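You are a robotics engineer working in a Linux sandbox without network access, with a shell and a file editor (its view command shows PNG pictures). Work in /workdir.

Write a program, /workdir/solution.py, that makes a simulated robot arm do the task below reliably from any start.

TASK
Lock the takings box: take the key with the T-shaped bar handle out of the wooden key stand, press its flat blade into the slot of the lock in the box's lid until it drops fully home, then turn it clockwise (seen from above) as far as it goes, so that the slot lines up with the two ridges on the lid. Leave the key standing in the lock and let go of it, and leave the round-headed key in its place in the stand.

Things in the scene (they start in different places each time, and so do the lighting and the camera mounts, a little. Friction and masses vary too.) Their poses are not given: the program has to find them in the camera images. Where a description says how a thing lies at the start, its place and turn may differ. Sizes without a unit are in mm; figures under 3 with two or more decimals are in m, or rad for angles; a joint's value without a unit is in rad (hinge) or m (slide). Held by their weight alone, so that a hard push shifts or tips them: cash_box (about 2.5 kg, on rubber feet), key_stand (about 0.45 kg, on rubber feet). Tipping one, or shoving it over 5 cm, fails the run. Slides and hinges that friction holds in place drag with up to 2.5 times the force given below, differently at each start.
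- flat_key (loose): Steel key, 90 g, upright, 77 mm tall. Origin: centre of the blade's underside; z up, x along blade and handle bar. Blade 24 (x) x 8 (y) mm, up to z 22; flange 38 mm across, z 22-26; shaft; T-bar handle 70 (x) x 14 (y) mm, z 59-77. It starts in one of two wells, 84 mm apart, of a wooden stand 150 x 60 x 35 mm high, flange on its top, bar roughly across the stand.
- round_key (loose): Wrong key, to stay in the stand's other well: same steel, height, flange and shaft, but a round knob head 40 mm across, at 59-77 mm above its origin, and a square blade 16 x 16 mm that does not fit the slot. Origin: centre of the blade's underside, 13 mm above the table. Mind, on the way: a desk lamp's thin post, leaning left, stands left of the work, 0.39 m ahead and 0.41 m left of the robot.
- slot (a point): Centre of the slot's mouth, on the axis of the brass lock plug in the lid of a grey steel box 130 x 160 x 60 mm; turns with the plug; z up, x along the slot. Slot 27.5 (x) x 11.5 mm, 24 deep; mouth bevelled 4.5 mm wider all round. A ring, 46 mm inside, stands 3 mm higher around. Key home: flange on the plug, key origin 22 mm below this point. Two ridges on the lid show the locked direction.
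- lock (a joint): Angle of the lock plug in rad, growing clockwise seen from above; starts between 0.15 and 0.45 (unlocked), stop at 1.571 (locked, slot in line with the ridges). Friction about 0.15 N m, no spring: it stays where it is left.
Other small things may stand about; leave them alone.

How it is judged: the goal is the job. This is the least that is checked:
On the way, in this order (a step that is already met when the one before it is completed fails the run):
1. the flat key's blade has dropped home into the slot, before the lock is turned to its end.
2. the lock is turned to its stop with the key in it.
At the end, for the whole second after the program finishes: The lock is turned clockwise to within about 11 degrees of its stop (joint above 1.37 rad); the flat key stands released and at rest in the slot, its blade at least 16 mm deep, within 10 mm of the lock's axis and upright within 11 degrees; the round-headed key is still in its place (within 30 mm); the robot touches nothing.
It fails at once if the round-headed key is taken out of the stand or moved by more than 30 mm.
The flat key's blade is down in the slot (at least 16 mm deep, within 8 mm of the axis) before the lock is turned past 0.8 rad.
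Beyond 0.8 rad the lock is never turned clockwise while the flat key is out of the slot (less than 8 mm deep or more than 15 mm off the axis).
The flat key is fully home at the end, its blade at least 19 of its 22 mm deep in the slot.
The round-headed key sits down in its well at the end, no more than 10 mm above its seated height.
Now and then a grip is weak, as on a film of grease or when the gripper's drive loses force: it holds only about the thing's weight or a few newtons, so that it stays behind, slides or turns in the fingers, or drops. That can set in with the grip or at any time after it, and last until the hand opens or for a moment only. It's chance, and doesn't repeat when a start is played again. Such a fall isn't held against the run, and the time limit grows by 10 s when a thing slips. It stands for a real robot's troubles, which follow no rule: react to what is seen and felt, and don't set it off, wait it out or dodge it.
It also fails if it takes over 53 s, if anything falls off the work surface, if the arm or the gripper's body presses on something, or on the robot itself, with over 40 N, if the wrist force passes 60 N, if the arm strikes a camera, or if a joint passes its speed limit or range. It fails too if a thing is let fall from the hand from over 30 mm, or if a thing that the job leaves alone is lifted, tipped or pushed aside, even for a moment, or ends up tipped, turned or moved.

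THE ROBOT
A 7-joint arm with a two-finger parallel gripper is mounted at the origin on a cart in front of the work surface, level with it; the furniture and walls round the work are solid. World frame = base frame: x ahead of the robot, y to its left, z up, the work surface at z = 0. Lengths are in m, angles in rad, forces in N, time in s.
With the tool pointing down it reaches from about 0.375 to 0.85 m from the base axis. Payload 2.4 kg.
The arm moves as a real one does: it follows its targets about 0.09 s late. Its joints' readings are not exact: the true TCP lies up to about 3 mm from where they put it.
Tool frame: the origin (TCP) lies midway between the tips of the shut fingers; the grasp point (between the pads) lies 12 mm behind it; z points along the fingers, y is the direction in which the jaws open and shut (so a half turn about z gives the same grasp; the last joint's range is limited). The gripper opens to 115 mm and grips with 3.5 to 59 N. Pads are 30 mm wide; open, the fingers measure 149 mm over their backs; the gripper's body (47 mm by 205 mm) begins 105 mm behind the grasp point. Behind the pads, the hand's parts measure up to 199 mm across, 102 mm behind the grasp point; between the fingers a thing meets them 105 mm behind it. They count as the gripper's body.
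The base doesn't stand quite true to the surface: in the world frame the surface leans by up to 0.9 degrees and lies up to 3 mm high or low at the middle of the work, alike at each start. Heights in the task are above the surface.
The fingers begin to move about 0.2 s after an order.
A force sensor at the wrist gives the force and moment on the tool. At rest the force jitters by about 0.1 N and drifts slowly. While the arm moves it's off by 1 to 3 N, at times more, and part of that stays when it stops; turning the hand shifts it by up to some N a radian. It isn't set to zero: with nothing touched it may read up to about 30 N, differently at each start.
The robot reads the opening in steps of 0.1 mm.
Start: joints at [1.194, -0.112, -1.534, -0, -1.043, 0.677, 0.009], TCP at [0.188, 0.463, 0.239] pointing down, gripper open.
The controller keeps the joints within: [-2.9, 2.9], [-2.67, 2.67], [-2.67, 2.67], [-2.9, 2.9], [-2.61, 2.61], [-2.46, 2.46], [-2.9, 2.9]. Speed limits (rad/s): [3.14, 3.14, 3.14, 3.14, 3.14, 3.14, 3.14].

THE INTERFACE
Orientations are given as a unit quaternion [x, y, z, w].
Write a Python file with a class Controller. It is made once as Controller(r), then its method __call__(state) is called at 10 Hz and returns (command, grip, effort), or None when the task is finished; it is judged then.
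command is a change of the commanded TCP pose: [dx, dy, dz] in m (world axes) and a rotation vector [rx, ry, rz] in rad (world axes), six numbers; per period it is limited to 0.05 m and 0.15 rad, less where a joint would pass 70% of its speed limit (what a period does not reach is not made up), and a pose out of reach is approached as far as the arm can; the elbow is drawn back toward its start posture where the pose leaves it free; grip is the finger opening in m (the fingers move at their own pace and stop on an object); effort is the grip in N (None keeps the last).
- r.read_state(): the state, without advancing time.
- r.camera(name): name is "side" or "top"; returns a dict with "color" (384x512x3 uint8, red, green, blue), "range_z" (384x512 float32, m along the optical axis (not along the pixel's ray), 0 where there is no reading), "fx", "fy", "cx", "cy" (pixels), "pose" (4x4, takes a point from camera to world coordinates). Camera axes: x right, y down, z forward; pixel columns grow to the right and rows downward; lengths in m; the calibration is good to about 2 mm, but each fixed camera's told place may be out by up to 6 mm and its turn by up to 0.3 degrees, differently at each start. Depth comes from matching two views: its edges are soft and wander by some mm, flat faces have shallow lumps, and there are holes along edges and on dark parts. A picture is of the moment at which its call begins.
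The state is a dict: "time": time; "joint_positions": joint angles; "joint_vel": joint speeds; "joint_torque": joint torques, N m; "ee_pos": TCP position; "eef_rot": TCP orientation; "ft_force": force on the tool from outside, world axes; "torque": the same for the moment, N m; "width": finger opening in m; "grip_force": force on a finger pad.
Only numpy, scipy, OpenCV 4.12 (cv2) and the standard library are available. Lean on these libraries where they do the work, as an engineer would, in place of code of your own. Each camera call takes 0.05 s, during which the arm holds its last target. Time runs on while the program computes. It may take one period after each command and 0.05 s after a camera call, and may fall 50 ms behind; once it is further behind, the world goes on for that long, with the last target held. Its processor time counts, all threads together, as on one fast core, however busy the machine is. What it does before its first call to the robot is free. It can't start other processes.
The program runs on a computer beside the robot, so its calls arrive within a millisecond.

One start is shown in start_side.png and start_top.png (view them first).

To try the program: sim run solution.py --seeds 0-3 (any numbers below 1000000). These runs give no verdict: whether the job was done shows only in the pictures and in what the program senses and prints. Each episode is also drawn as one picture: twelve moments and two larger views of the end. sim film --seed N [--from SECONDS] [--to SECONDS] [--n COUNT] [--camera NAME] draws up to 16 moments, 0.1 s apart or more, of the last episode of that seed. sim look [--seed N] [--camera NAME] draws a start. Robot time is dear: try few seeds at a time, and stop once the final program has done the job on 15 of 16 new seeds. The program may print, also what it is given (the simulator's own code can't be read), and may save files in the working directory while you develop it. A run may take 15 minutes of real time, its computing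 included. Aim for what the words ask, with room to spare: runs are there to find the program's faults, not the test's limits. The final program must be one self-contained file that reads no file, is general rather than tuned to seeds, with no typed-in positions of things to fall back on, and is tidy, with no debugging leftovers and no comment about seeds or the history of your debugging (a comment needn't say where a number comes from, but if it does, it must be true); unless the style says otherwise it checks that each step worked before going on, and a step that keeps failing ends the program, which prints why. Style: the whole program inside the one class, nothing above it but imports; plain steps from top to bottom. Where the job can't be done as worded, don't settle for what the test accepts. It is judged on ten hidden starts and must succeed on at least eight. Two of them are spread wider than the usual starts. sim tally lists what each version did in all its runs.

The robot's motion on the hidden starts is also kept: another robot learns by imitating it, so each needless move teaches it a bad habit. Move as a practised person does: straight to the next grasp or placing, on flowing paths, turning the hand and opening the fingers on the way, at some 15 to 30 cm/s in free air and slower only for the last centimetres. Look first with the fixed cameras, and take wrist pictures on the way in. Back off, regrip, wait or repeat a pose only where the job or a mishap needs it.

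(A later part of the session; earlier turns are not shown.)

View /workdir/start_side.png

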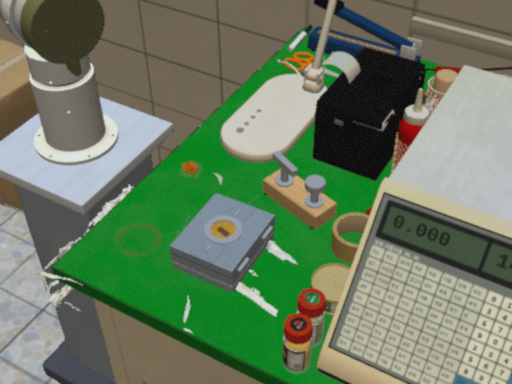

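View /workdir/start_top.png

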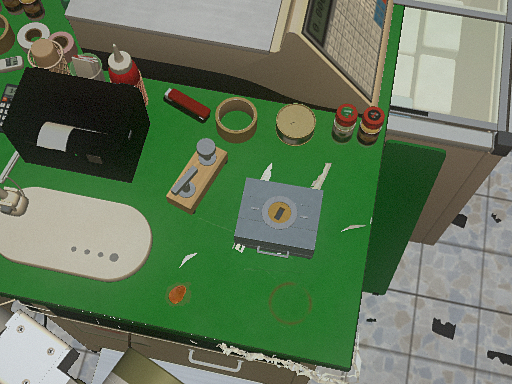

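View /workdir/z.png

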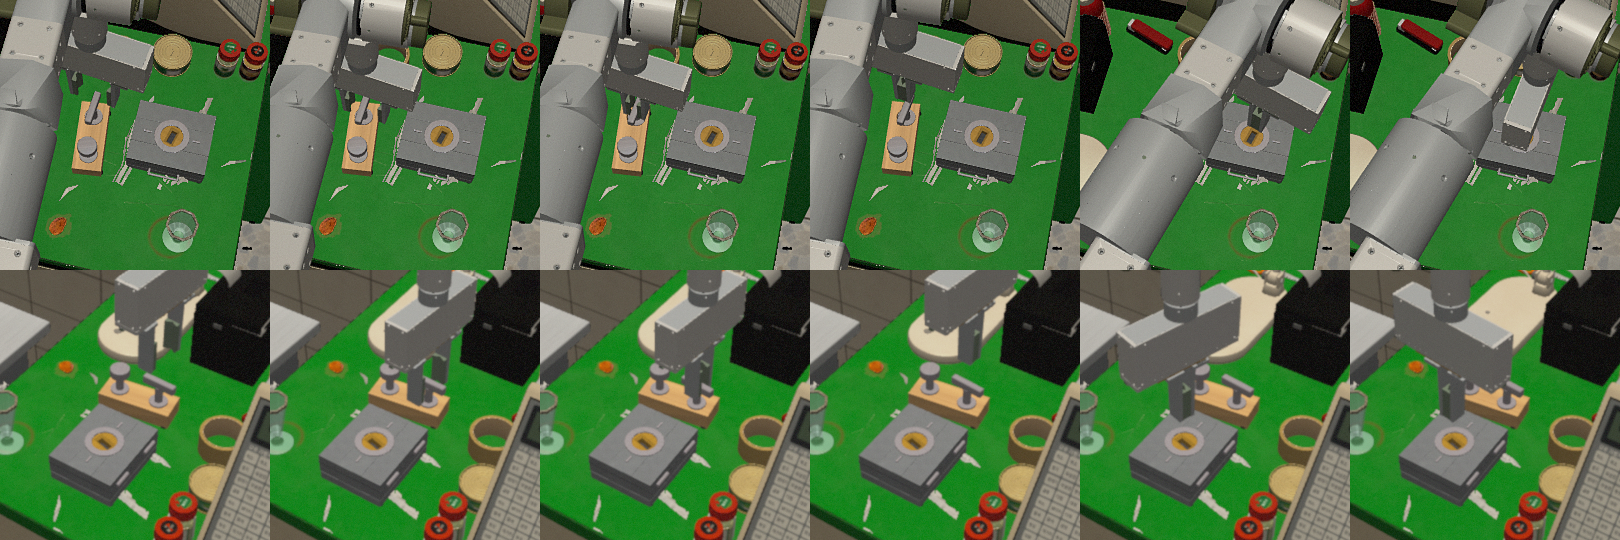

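```bash
cd /workdir; python3 - <<'E'
from lib import *
from scipy.spatial.transform import Rotation as R
import itertools
log,pics=pickle.load(open('ex1.pkl','rb'))
rows=[]
for j in (1,2):
    row=[]
    for k in ('above','closed','hover','turn'):
        st=pics[k][0];c=pics[k][j];M=R.from_quat(st['eef_rot']).as_matrix()
        u=np.round(proj(c,st['ee_pos']+[0,0,.04])).astype(int)-45
        im=cv2.resize(c['color'][u[1]:u[1]+90,u[0]:u[0]+90,::-1],None,fx=5,fy=5,interpolation=cv2.INTER_CUBIC)
        im=(255*(im/255.)**.7).astype('uint8')
        w=st['width']/2
        for s in (1,-1):
            V=np.array(list(itertools.product((-.015,.015),(s*w,s*(w+.017)),(0,-.1))))
            for p in (proj(c,V@M.T+st['ee_pos'])-u+.5)*5: cv2.circle(im,tuple(p.astype(int)),2,(0,0,255),-1)
        row.append(im)
    rows.append(np.hstack(row))
cv2.imwrite('z.png',np.vstack(rows))
c=pics['start'][1];P=cloud(c);m=(abs(P[...,0]-.57)<.05)&(abs(P[...,1]-.25)<.04)&(c['range_z']>0);print(np.percentile(P[m][:,2],[10,50,90]))
E
```

View /workdir/z.png

View /workdir/pics/film_11_3.png

```text
[0.14889345 0.15540448 0.15896732]
```

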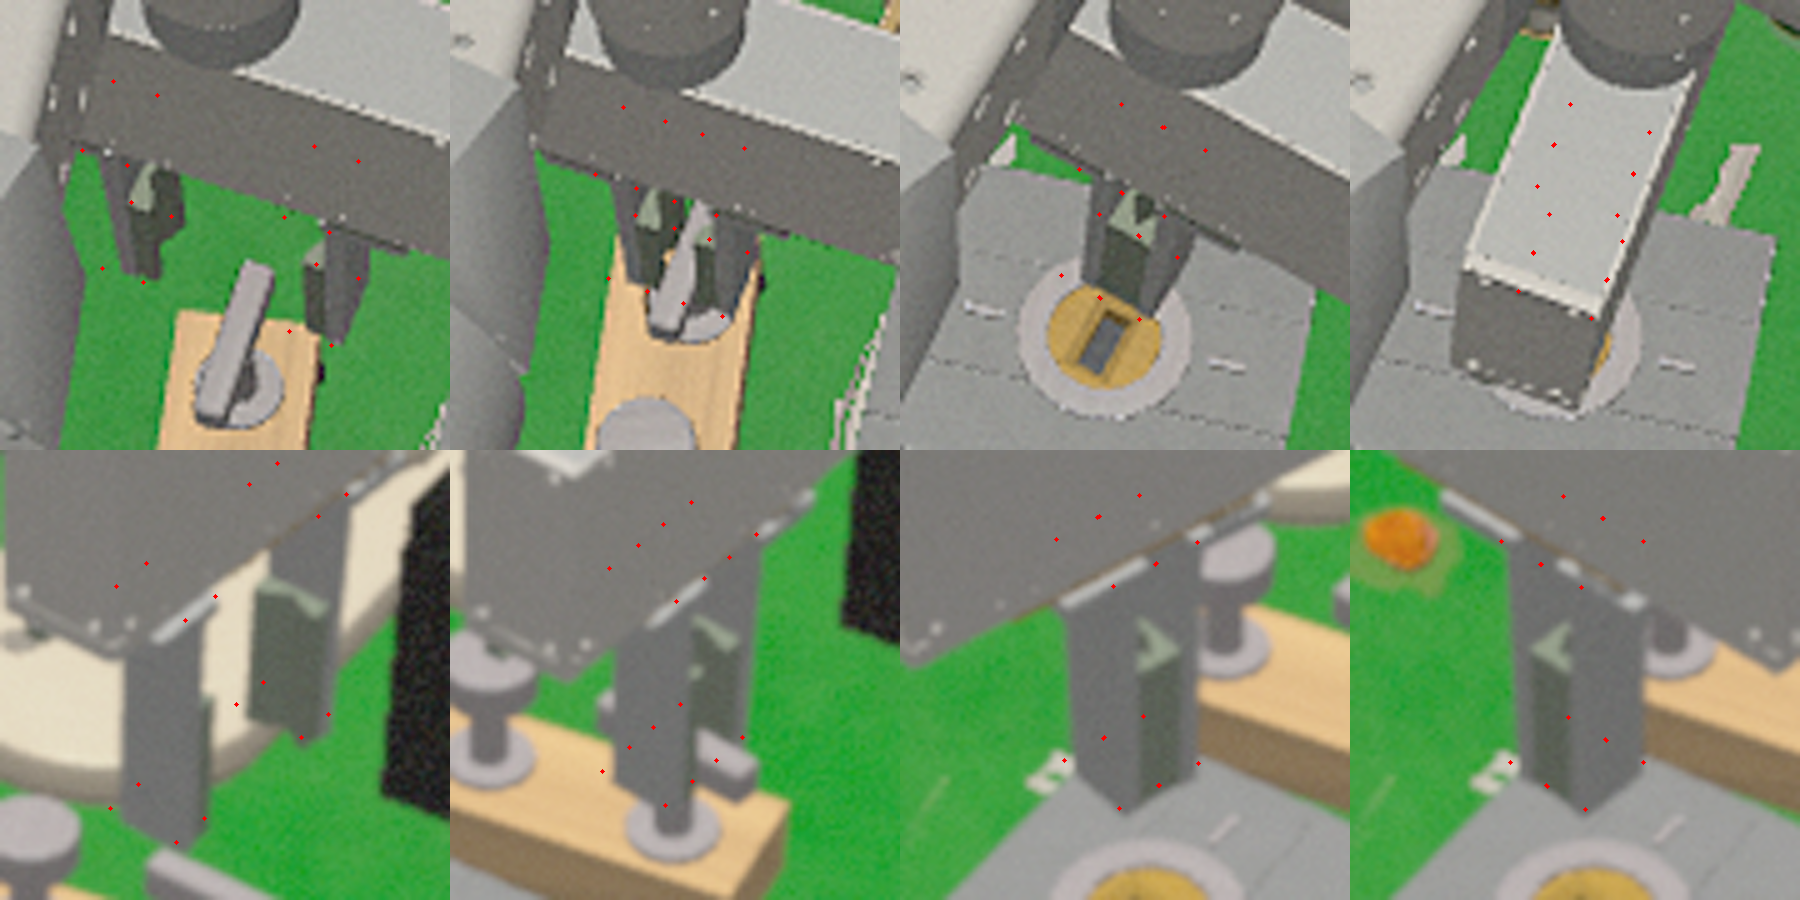

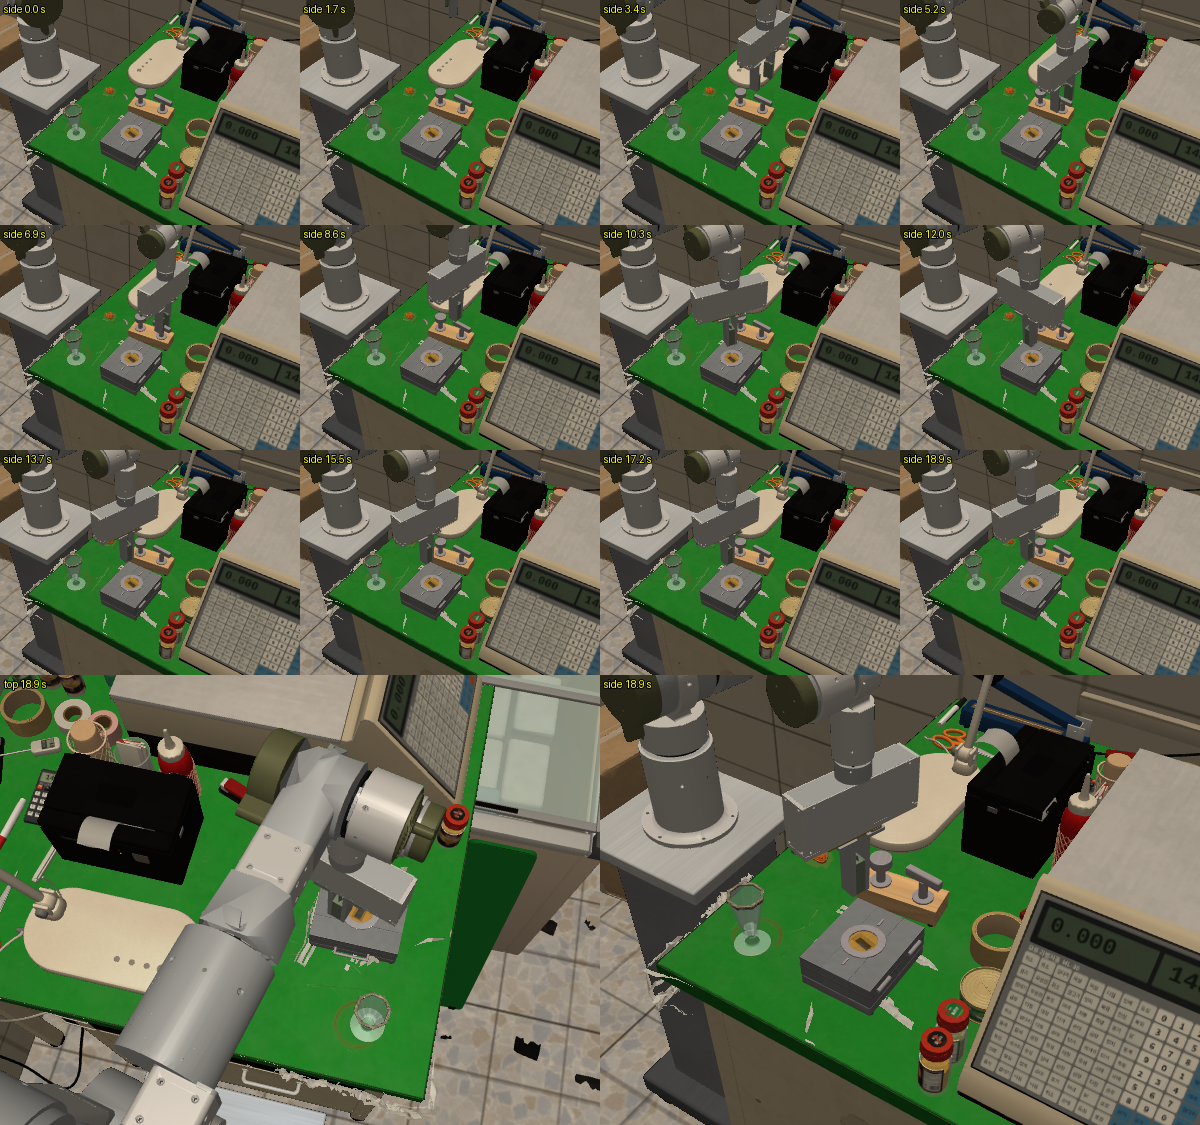

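```bash
cd /workdir; cat > vis.py <<'E'
import itertools
import cv2
import numpy as np
from scipy.spatial.transform import Rotation

class V:
    def __init__(self):
        self.rng=np.random.default_rng(0)
        self.shift={'top':np.zeros(3),'side':np.zeros(3)}
    @staticmethod
    def block(x,y,z): return np.array(list(itertools.product(x,y,z)))
    @staticmethod
    def disc(r,*zs):
        a=np.linspace(0,2*np.pi,24,endpoint=False)
        return np.vstack([np.c_[r*np.cos(a),r*np.sin(a),np.full(24,z)] for z in zs])
    def view(self,name,v):
        v=dict(v);v['name']=name
        im=cv2.GaussianBlur(np.sqrt(v['color'].astype(np.float32)),(0,0),.7)
        gx,gy=cv2.Sobel(im,-1,1,0,scale=1/8),cv2.Sobel(im,-1,0,1,scale=1/8)
        one=np.ones((1,3),np.float32)
        v['edges']=cv2.merge([cv2.transform(a*b,one) for a,b in((gx,gx),(gx,gy),(gy,gy))])
        return v
    def eye(self,v): return v['pose'][:3,3]+self.shift[v['name']]
    def project(self,v,P):
        p=(P-self.eye(v))@v['pose'][:3,:3]
        return (p[...,:2]/p[...,2:]*[v['fx'],v['fy']]+[v['cx'],v['cy']]).astype(np.float32)
    def outline(self,v,parts,rot,pos,covers=()):
        world=sorted((p@rot.T+pos for p in parts),key=lambda p:np.linalg.norm(p.mean(0)-self.eye(v)))
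        hulls=[cv2.convexHull(self.project(v,c))[:,0] for c in covers]
        pts,nrm=[],[]
        for w in world:
            uv=self.project(v,w);i=cv2.convexHull(uv,returnPoints=False)[:,0];i=np.r_[i,i[0]]
            d=np.diff(uv[i],axis=0);L=np.linalg.norm(d,axis=1);s=np.r_[0,np.cumsum(L)]
            t=np.arange(.5,s[-1],1.5);k=np.searchsorted(s,t)-1
            p=w[i[k]]+(w[i[k+1]]-w[i[k]])*((t-s[k])/L[k])[:,None]
            n=(d[k]/L[k,None])[:,::-1]*[1,-1]
            seen=np.array([all(cv2.pointPolygonTest(h,q,True)<-1 for h in hulls) for q in self.project(v,p).tolist()],bool)
            pts.append(p[seen]);nrm.append(n[seen]);hulls.append(uv[i])
        return np.vstack(pts),np.vstack(nrm)
    def fit(self,views,parts,rot,pos,freedom,covers=(),tries=250,rounds=5):
        freedom=np.array(freedom,float);k=len(freedom)
        mean,spread=np.zeros(k),np.eye(k)
        def pose(x):
            m=x@freedom
            return Rotation.from_rotvec(m[...,3:]).as_matrix()@rot,pos+m[...,:3]
        for it in range(rounds):
            x=mean+self.rng.normal(size=(tries,k))@spread;x[0]=mean
            Rs,ps=pose(x);tot=np.zeros(tries);cnt=1
            for v in views:
                p,n=self.outline(v,parts,Rs[0],ps[0],covers)
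                if not len(p): continue
                uv=self.project(v,(p-ps[0])@Rs[0]@Rs.transpose(0,2,1)+ps[:,None])
                J=cv2.remap(v['edges'],uv,None,cv2.INTER_LINEAR)
                a,b=n.T.astype(np.float32)
                g=np.sqrt(np.maximum(J[...,0]*(a*a-b*b)+4*J[...,1]*a*b+J[...,2]*(b*b-a*a),0))
                tot+=(g/(g+.7)).sum(1);cnt+=len(p)
            sc=tot/cnt-.004*(x*x).sum(1)
            o=np.argsort(-sc)[:tries//15]
            mean=x[o[0]] if it<rounds-1 else x[o].mean(0)
            d=x[o]-mean
            spread=np.linalg.cholesky(d.T@d/len(o)+1e-4*np.eye(k)).T
        return *pose(mean),sc[o[0]]
    def draw(self,v,parts,rot,pos,covers=(),S=5,H=40,c=None):
        p,n=self.outline(v,parts,rot,pos,covers);uv=self.project(v,p)
        o=np.round(uv.mean(0) if c is None else self.project(v,c)).astype(int)-H
        im=cv2.warpAffine(v['color'][...,::-1],np.float32([[S,0,-S*o[0]],[0,S,-S*o[1]]]),(2*H*S,2*H*S),flags=cv2.INTER_CUBIC)
        for q in (uv-o)*S: cv2.circle(im,tuple(np.round(q).astype(int)),1,(0,0,255),-1)
        return im
E
cat > t1.py <<'E'
from lib import *
from vis import *
import time
Rz=lambda a:Rotation.from_rotvec([0,0,a]).as_matrix()
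s=V();B=s.block;D=s.disc
def bar(r): return np.vstack([B((-.035+r*(i!=0),.035-r*(i!=0)),(-.007+r*(i!=1),.007-r*(i!=1)),(.059+r*(i!=2),.077-r*(i!=2))) for i in range(3)])
key=[bar(.0015),D(.007,.026,.059),D(.019,.022,.026)]
ims=[]
for i in range(10):
    d=load(i);o=rough(d['top'][0]);vs=[s.view(n,d[n][0]) for n in('top','side')]
    b=np.r_[o['box'][0][0][0],.06];P=[]
    s.shift={'top':np.zeros(3),'side':np.zeros(3)}
    for v in vs:
        C=cloud(v);m=(np.linalg.norm(C[...,:2]-b[:2],axis=2)<.055)&(v['range_z']>0)
        s.shift[v['name']][2]=.0605-np.median(C[m][:,2])
        _,p,sc=s.fit([v],[D(.023,.003)],np.eye(3),b,np.eye(6)[:2]*.008);P.append(p)
    c=np.mean(P,0)
    for v,p in zip(vs,P): s.shift[v['name']]+=c-p
    sl=[B((-.01375,.01375),(-.00575,.00575),(-.006,))]
    a=[s.fit(w,sl,Rz(-.3),c,[[0,0,0,0,0,.4],[0,0,.003,0,0,0]]) for w in ([vs[0]],[vs[1]],vs)]
    lid=s.fit(vs,[B((-.08,.08),(-.065,.065),(0,))],a[2][0]@Rz(-1.27),c,[[0,0,0,0,0,.12],[.002,0,0,0,0,0],[0,.002,0,0,0,0]])
    yaw=lambda M:np.degrees(np.arctan2(M[1,0],M[0,0]))
    r=o['key'][0][0];an=np.radians(r[2]+(90 if r[1][0]<r[1][1] else 0))
    t=time.process_time()
    ks=[s.fit(w,key,Rz(an),np.r_[r[0],.013],np.eye(6)[[0,1,5]]*[.006,.006,0,0,0,.1]) for w in ([vs[0]],[vs[1]],vs)]
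    t=time.process_time()-t
    np.set_printoptions(precision=1,suppress=True)
    print(i,s.shift['top']*1e3,s.shift['side'][2].round(4),'slot',[f'{yaw(k[0]):.1f} {k[1][2]*1e3:.1f} {k[2]:.2f}' for k in a],'lid %.1f %.2f'%(yaw(lid[0]),lid[2]),(lid[1]-c)[:2]*1e3,'lock %.2f'%(1.571-np.radians(yaw(a[2][0])-yaw(lid[0]))))
    print('    key',[f'{yaw(k[0]):.1f} {k[1][:2]*1e3} {k[2]:.2f}' for k in ks],round(t,3))
    if i<6: ims.append(np.vstack([s.draw(v,key,*ks[2][:2],H=30) for v in vs]+[s.draw(v,sl,*a[2][:2],H=15,S=10) for v in vs]))
cv2.imwrite('z.png',np.hstack(ims))
E
OMP_NUM_THREADS=1 python3 t1.py
```

View /workdir/z.png

```text
0 [-2.7  1.6 -0.7] 0.0002 slot ['-6.6 62.3 0.66', '-11.2 62.9 0.60', '-6.8 62.2 0.62'] lid -75.9 0.72 [0.1 0.1] lock 0.36
    key ['42.1 [571.9 107.6] 0.66', '42.7 [569.8 108.5] 0.63', '43.3 [570.5 107.4] 0.64'] 0.086
1 [ 3.3 -4.6  4.6] 0.0005 slot ['-10.0 63.1 0.67', '-12.8 61.8 0.55', '-10.3 62.6 0.61'] lid -78.5 0.69 [-0.6 -0. ] lock 0.38
    key ['38.0 [516.8  84.9] 0.62', '36.3 [516.2  84.1] 0.62', '37.3 [516.4  84.5] 0.62'] 0.083
2 [ 0.5  1.1 -4.6] 0.0012 slot ['-8.4 62.2 0.71', '-12.1 61.9 0.60', '-9.8 62.3 0.66'] lid -82.1 0.73 [-0.  -0.1] lock 0.31
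    key ['23.4 [514.1  58.5] 0.61', '24.2 [513.2  59.4] 0.65', '23.4 [514.2  58.6] 0.63'] 0.089
3 [1.8 1.2 1.9] 0.0028 slot ['-12.6 61.3 0.65', '-15.5 62.2 0.62', '-14.5 62.3 0.65'] lid -90.3 0.71 [-0.1  0. ] lock 0.25
    key ['175.6 [516.9  24.2] 0.67', '177.1 [517.2  22.5] 0.64', '175.9 [516.8  24. ] 0.65'] 0.113
4 [ 0.6 -2.5  4. ] 0.0049 slot ['-24.6 62.0 0.73', '-21.3 61.9 0.60', '-24.0 62.6 0.68'] lid -93.8 0.73 [-0.3 -0.5] lock 0.35
    key ['163.4 [522.5 122.6] 0.62', '169.7 [520.4 123.5] 0.62', '173.0 [521.6 122.8] 0.60'] 0.108
5 [-0.6  0.2  2.6] -0.0008 slot ['-27.9 61.6 0.75', '-27.7 61.5 0.61', '-27.9 61.6 0.70'] lid -94.3 0.74 [-0. -0.] lock 0.41
    key ['23.8 [520.3  47.8] 0.54', '24.1 [519.8  49. ] 0.64', '24.9 [520.3  48.2] 0.60'] 0.08
6 [2.2 2.4 2.3] 0.0001 slot ['-15.6 61.3 0.69', '-16.4 61.9 0.61', '-16.5 61.9 0.66'] lid -84.1 0.69 [0.4 0.2] lock 0.39
    key ['149.7 [495.9 -28.3] 0.64', '148.3 [497.1 -28.6] 0.56', '149.3 [496.3 -28.3] 0.59'] 0.1
7 [ 0.8 -0.7 -1.2] -0.0026 slot ['-32.0 62.0 0.75', '-30.1 61.7 0.61', '-31.0 61.7 0.70'] lid -106.4 0.73 [-0.1 -0.2] lock 0.25
    key ['147.0 [538.  -36.1] 0.62', '146.3 [537.6 -35.6] 0.58', '146.8 [537.7 -35.6] 0.60'] 0.115
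8 [ 1.5 -1.2 -1.4] -0.0032 slot ['-29.9 61.7 0.71', '-23.9 61.8 0.59', '-27.6 61.2 0.65'] lid -92.4 0.70 [0.2 0.1] lock 0.44
    key ['11.5 [455.7  32.8] 0.61', '9.7 [457.4  32.3] 0.60', '11.4 [456.6  33.1] 0.60'] 0.109
9 [-4.2  0.1 -5.8] 0.0029 slot ['-20.5 62.4 0.71', '-24.0 62.1 0.60', '-20.6 62.4 0.66'] lid -98.8 0.72 [-0.5 -0.1] lock 0.21
    key ['1.6 [428.8  66.4] 0.62', '5.5 [427.7  65.2] 0.46', '3.4 [427.7  65.5] 0.53'] 0.078
```

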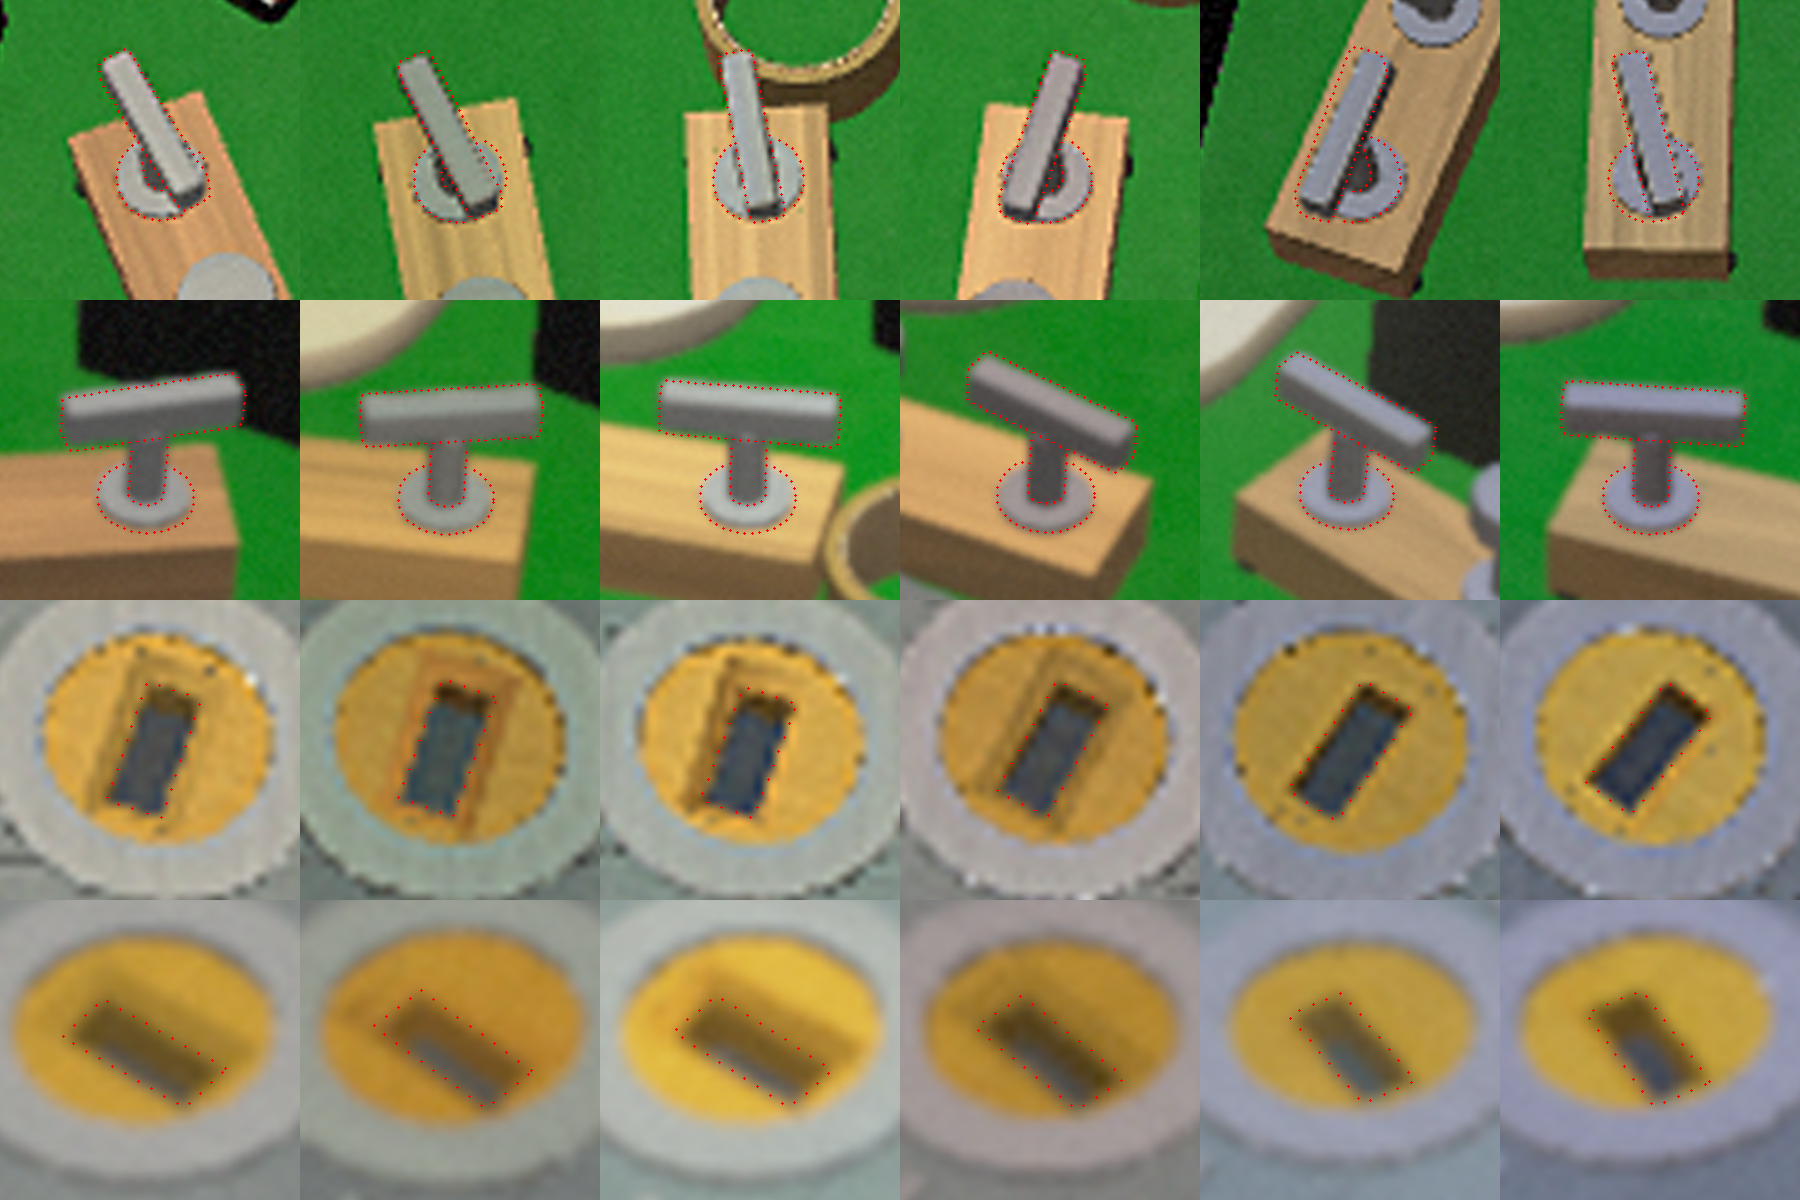

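```bash
cd /workdir; cat > t2.py <<'E'
from lib import *
from vis import *
np.set_printoptions(precision=1,suppress=True)
s=V();B=s.block
log,pics=pickle.load(open('ex1.pkl','rb'))
s.shift={'top':np.array([1.8,1.2,1.9])*1e-3,'side':np.array([0,0,2.8])*1e-3}
vs=[s.view(n,c) for n,c in zip(('top','side'),pics['start'][1:])]
P=[s.fit([v],[s.disc(.023,.003)],np.eye(3),np.array([.5,-.145,.06]),np.eye(6)[:2]*.008)[1] for v in vs]
s.shift['side']+=P[0]-P[1];print(s.shift)
def hand(w,t0,t1,hx=.015): return [np.vstack([B((-hx,hx),(k*w/2,k*(w/2+t0)),(0,)),B((-hx,hx),(k*(w/2+.003),k*(w/2+t1)),(-.114,))]) for k in(1,-1)]
body=B((-.0235,.0235),(-.1025,.1025),(-.114,-.19))
data=[]
for k in ('above','down','lift','hover','turn'):
    st=pics[k][0];data.append((st,Rotation.from_quat(st['eef_rot']).as_matrix(),[s.view(n,c) for n,c in zip(('top','side'),pics[k][1:])]))
for t0,t1,hx in [(a,b,c) for a in(.009,.011,.013) for b in(.017,.021,.025,.029) for c in(.015,)]+[(.011,.023,.0135),(.011,.023,.0165)]:
    r=[s.fit(vs,hand(st['width'],t0,t1,hx),M,st['ee_pos'],np.eye(6)[:3]*.004,[body@M.T+st['ee_pos']]) for st,M,vs in data]
    print(t0,t1,hx,'%.3f'%np.mean([a[2] for a in r]),[(a[1]-d[0]['ee_pos'])*1e3 for a,d in zip(r,data)])
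ims=[]
for st,M,vs in data:
    h=hand(st['width'],.011,.023);cov=[body@M.T+st['ee_pos']]
    r=s.fit(vs,h,M,st['ee_pos'],np.eye(6)[:3]*.004,cov)
    ims.append(np.vstack([s.draw(v,h,r[0],r[1],cov,H=36,c=st['ee_pos']+[0,0,.03]) for v in vs]))
cv2.imwrite('z.png',np.hstack(ims))
E
OMP_NUM_THREADS=1 python3 t2.py
```

View /workdir/z.png

```text
{'top': array([0., 0., 0.]), 'side': array([-0., -0.,  0.])}
0.009 0.017 0.015 0.440 [array([ 1.4, -3. ,  2.5]), array([ 1.2, -2.8, -2.2]), array([ 1.3, -0.4,  0.8]), array([  1.2, -10.6,   1.5]), array([ 2.9, -1.9, -3.5])]
0.009 0.021 0.015 0.464 [array([ 1.4, -3. ,  0.4]), array([ 1.5, -3.3, -1.9]), array([  2.6, -10.5,  -1.3]), array([ 1.3, -9.8,  1.1]), array([ 3.2, -1.6, -4.1])]
0.009 0.025 0.015 0.459 [array([ 1.6, -3.8,  3.2]), array([ 2.4, -3.8, -0.5]), array([ 2.1, -9.5, -1.4]), array([  1.3, -10.3,   1.5]), array([ 3.2, -1.3, -3. ])]
0.009 0.029 0.015 0.451 [array([ 2.3, -5.5,  3.8]), array([ 1.6, -3.6,  0.7]), array([  2.1, -10.5,  -0.8]), array([ -0.4, -10.1,   3.5]), array([ 4.3, -0.4, -3.6])]
0.011 0.017 0.015 0.474 [array([ 1.8, -3.1, -0. ]), array([ 1.6, -3. ,  0.2]), array([ 2.6, -9.5, -1.3]), array([ 1.6, -9.8,  3.1]), array([ 1.4, -2.9, -2.2])]
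0.011 0.021 0.015 0.479 [array([ 2. , -4.7,  0.9]), array([ 1.8, -3.3, -0.7]), array([  2.9, -10.6,  -0.7]), array([ 1.6, -9.8,  3.2]), array([ 1.4, -2.3, -3.6])]
0.011 0.025 0.015 0.471 [array([ 2.2, -5.3,  1.2]), array([ 2.3, -4.3,  0.1]), array([  2.8, -10.5,  -0.7]), array([ 0.9, -9.3,  2.9]), array([ 1.4, -1. , -3.5])]
0.011 0.029 0.015 0.459 [array([ 2.5, -5.8,  1.9]), array([ 2. , -4.4,  0.1]), array([  2.7, -10.3,   0.6]), array([-0.1, -8.6,  4.4]), array([ 3.8, -0. , -3.3])]
0.013 0.017 0.015 0.506 [array([ 2.5, -4.8,  1. ]), array([ 2.3, -4.1,  1.5]), array([ 1. , -4.2, -0.6]), array([ 1.1, -4.8,  1.6]), array([ 0.8, -2.2, -2.3])]
0.013 0.021 0.015 0.506 [array([ 2.9, -5.5,  2. ]), array([ 2.4, -4.4,  1.2]), array([ 0.8, -5.1,  0.3]), array([ 1. , -5.2,  2.3]), array([ 0.6, -1.5, -2.1])]
0.013 0.025 0.015 0.480 [array([ 2.7, -5.6,  1.9]), array([ 2.2, -4.9,  2.4]), array([ 2.7, -9. ,  1. ]), array([ 2.3, -6.5,  2.8]), array([ 1.7,  0.2, -1.2])]
0.013 0.029 0.015 0.458 [array([ 2.6, -5.7,  2.4]), array([ 2.2, -5. ,  2.7]), array([ 2.4, -9.1,  1.1]), array([ 1.9, -6.6,  2.7]), array([ 3.3,  0.7, -1.5])]
0.011 0.023 0.0135 0.498 [array([ 1.9, -4.5,  0.9]), array([ 2.3, -3.4,  0.2]), array([ 3.3, -9.9,  1. ]), array([ 0.9, -7.4,  0.1]), array([ 2.1, -1.8, -2.9])]
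0.011 0.023 0.0165 0.438 [array([ 2.4, -6.1,  2. ]), array([ 2.2, -3.9,  1.4]), array([ 2.1, -6.4,  0.1]), array([ 1.4, -8.3,  4.8]), array([ 1. , -0.8, -2.3])]
```

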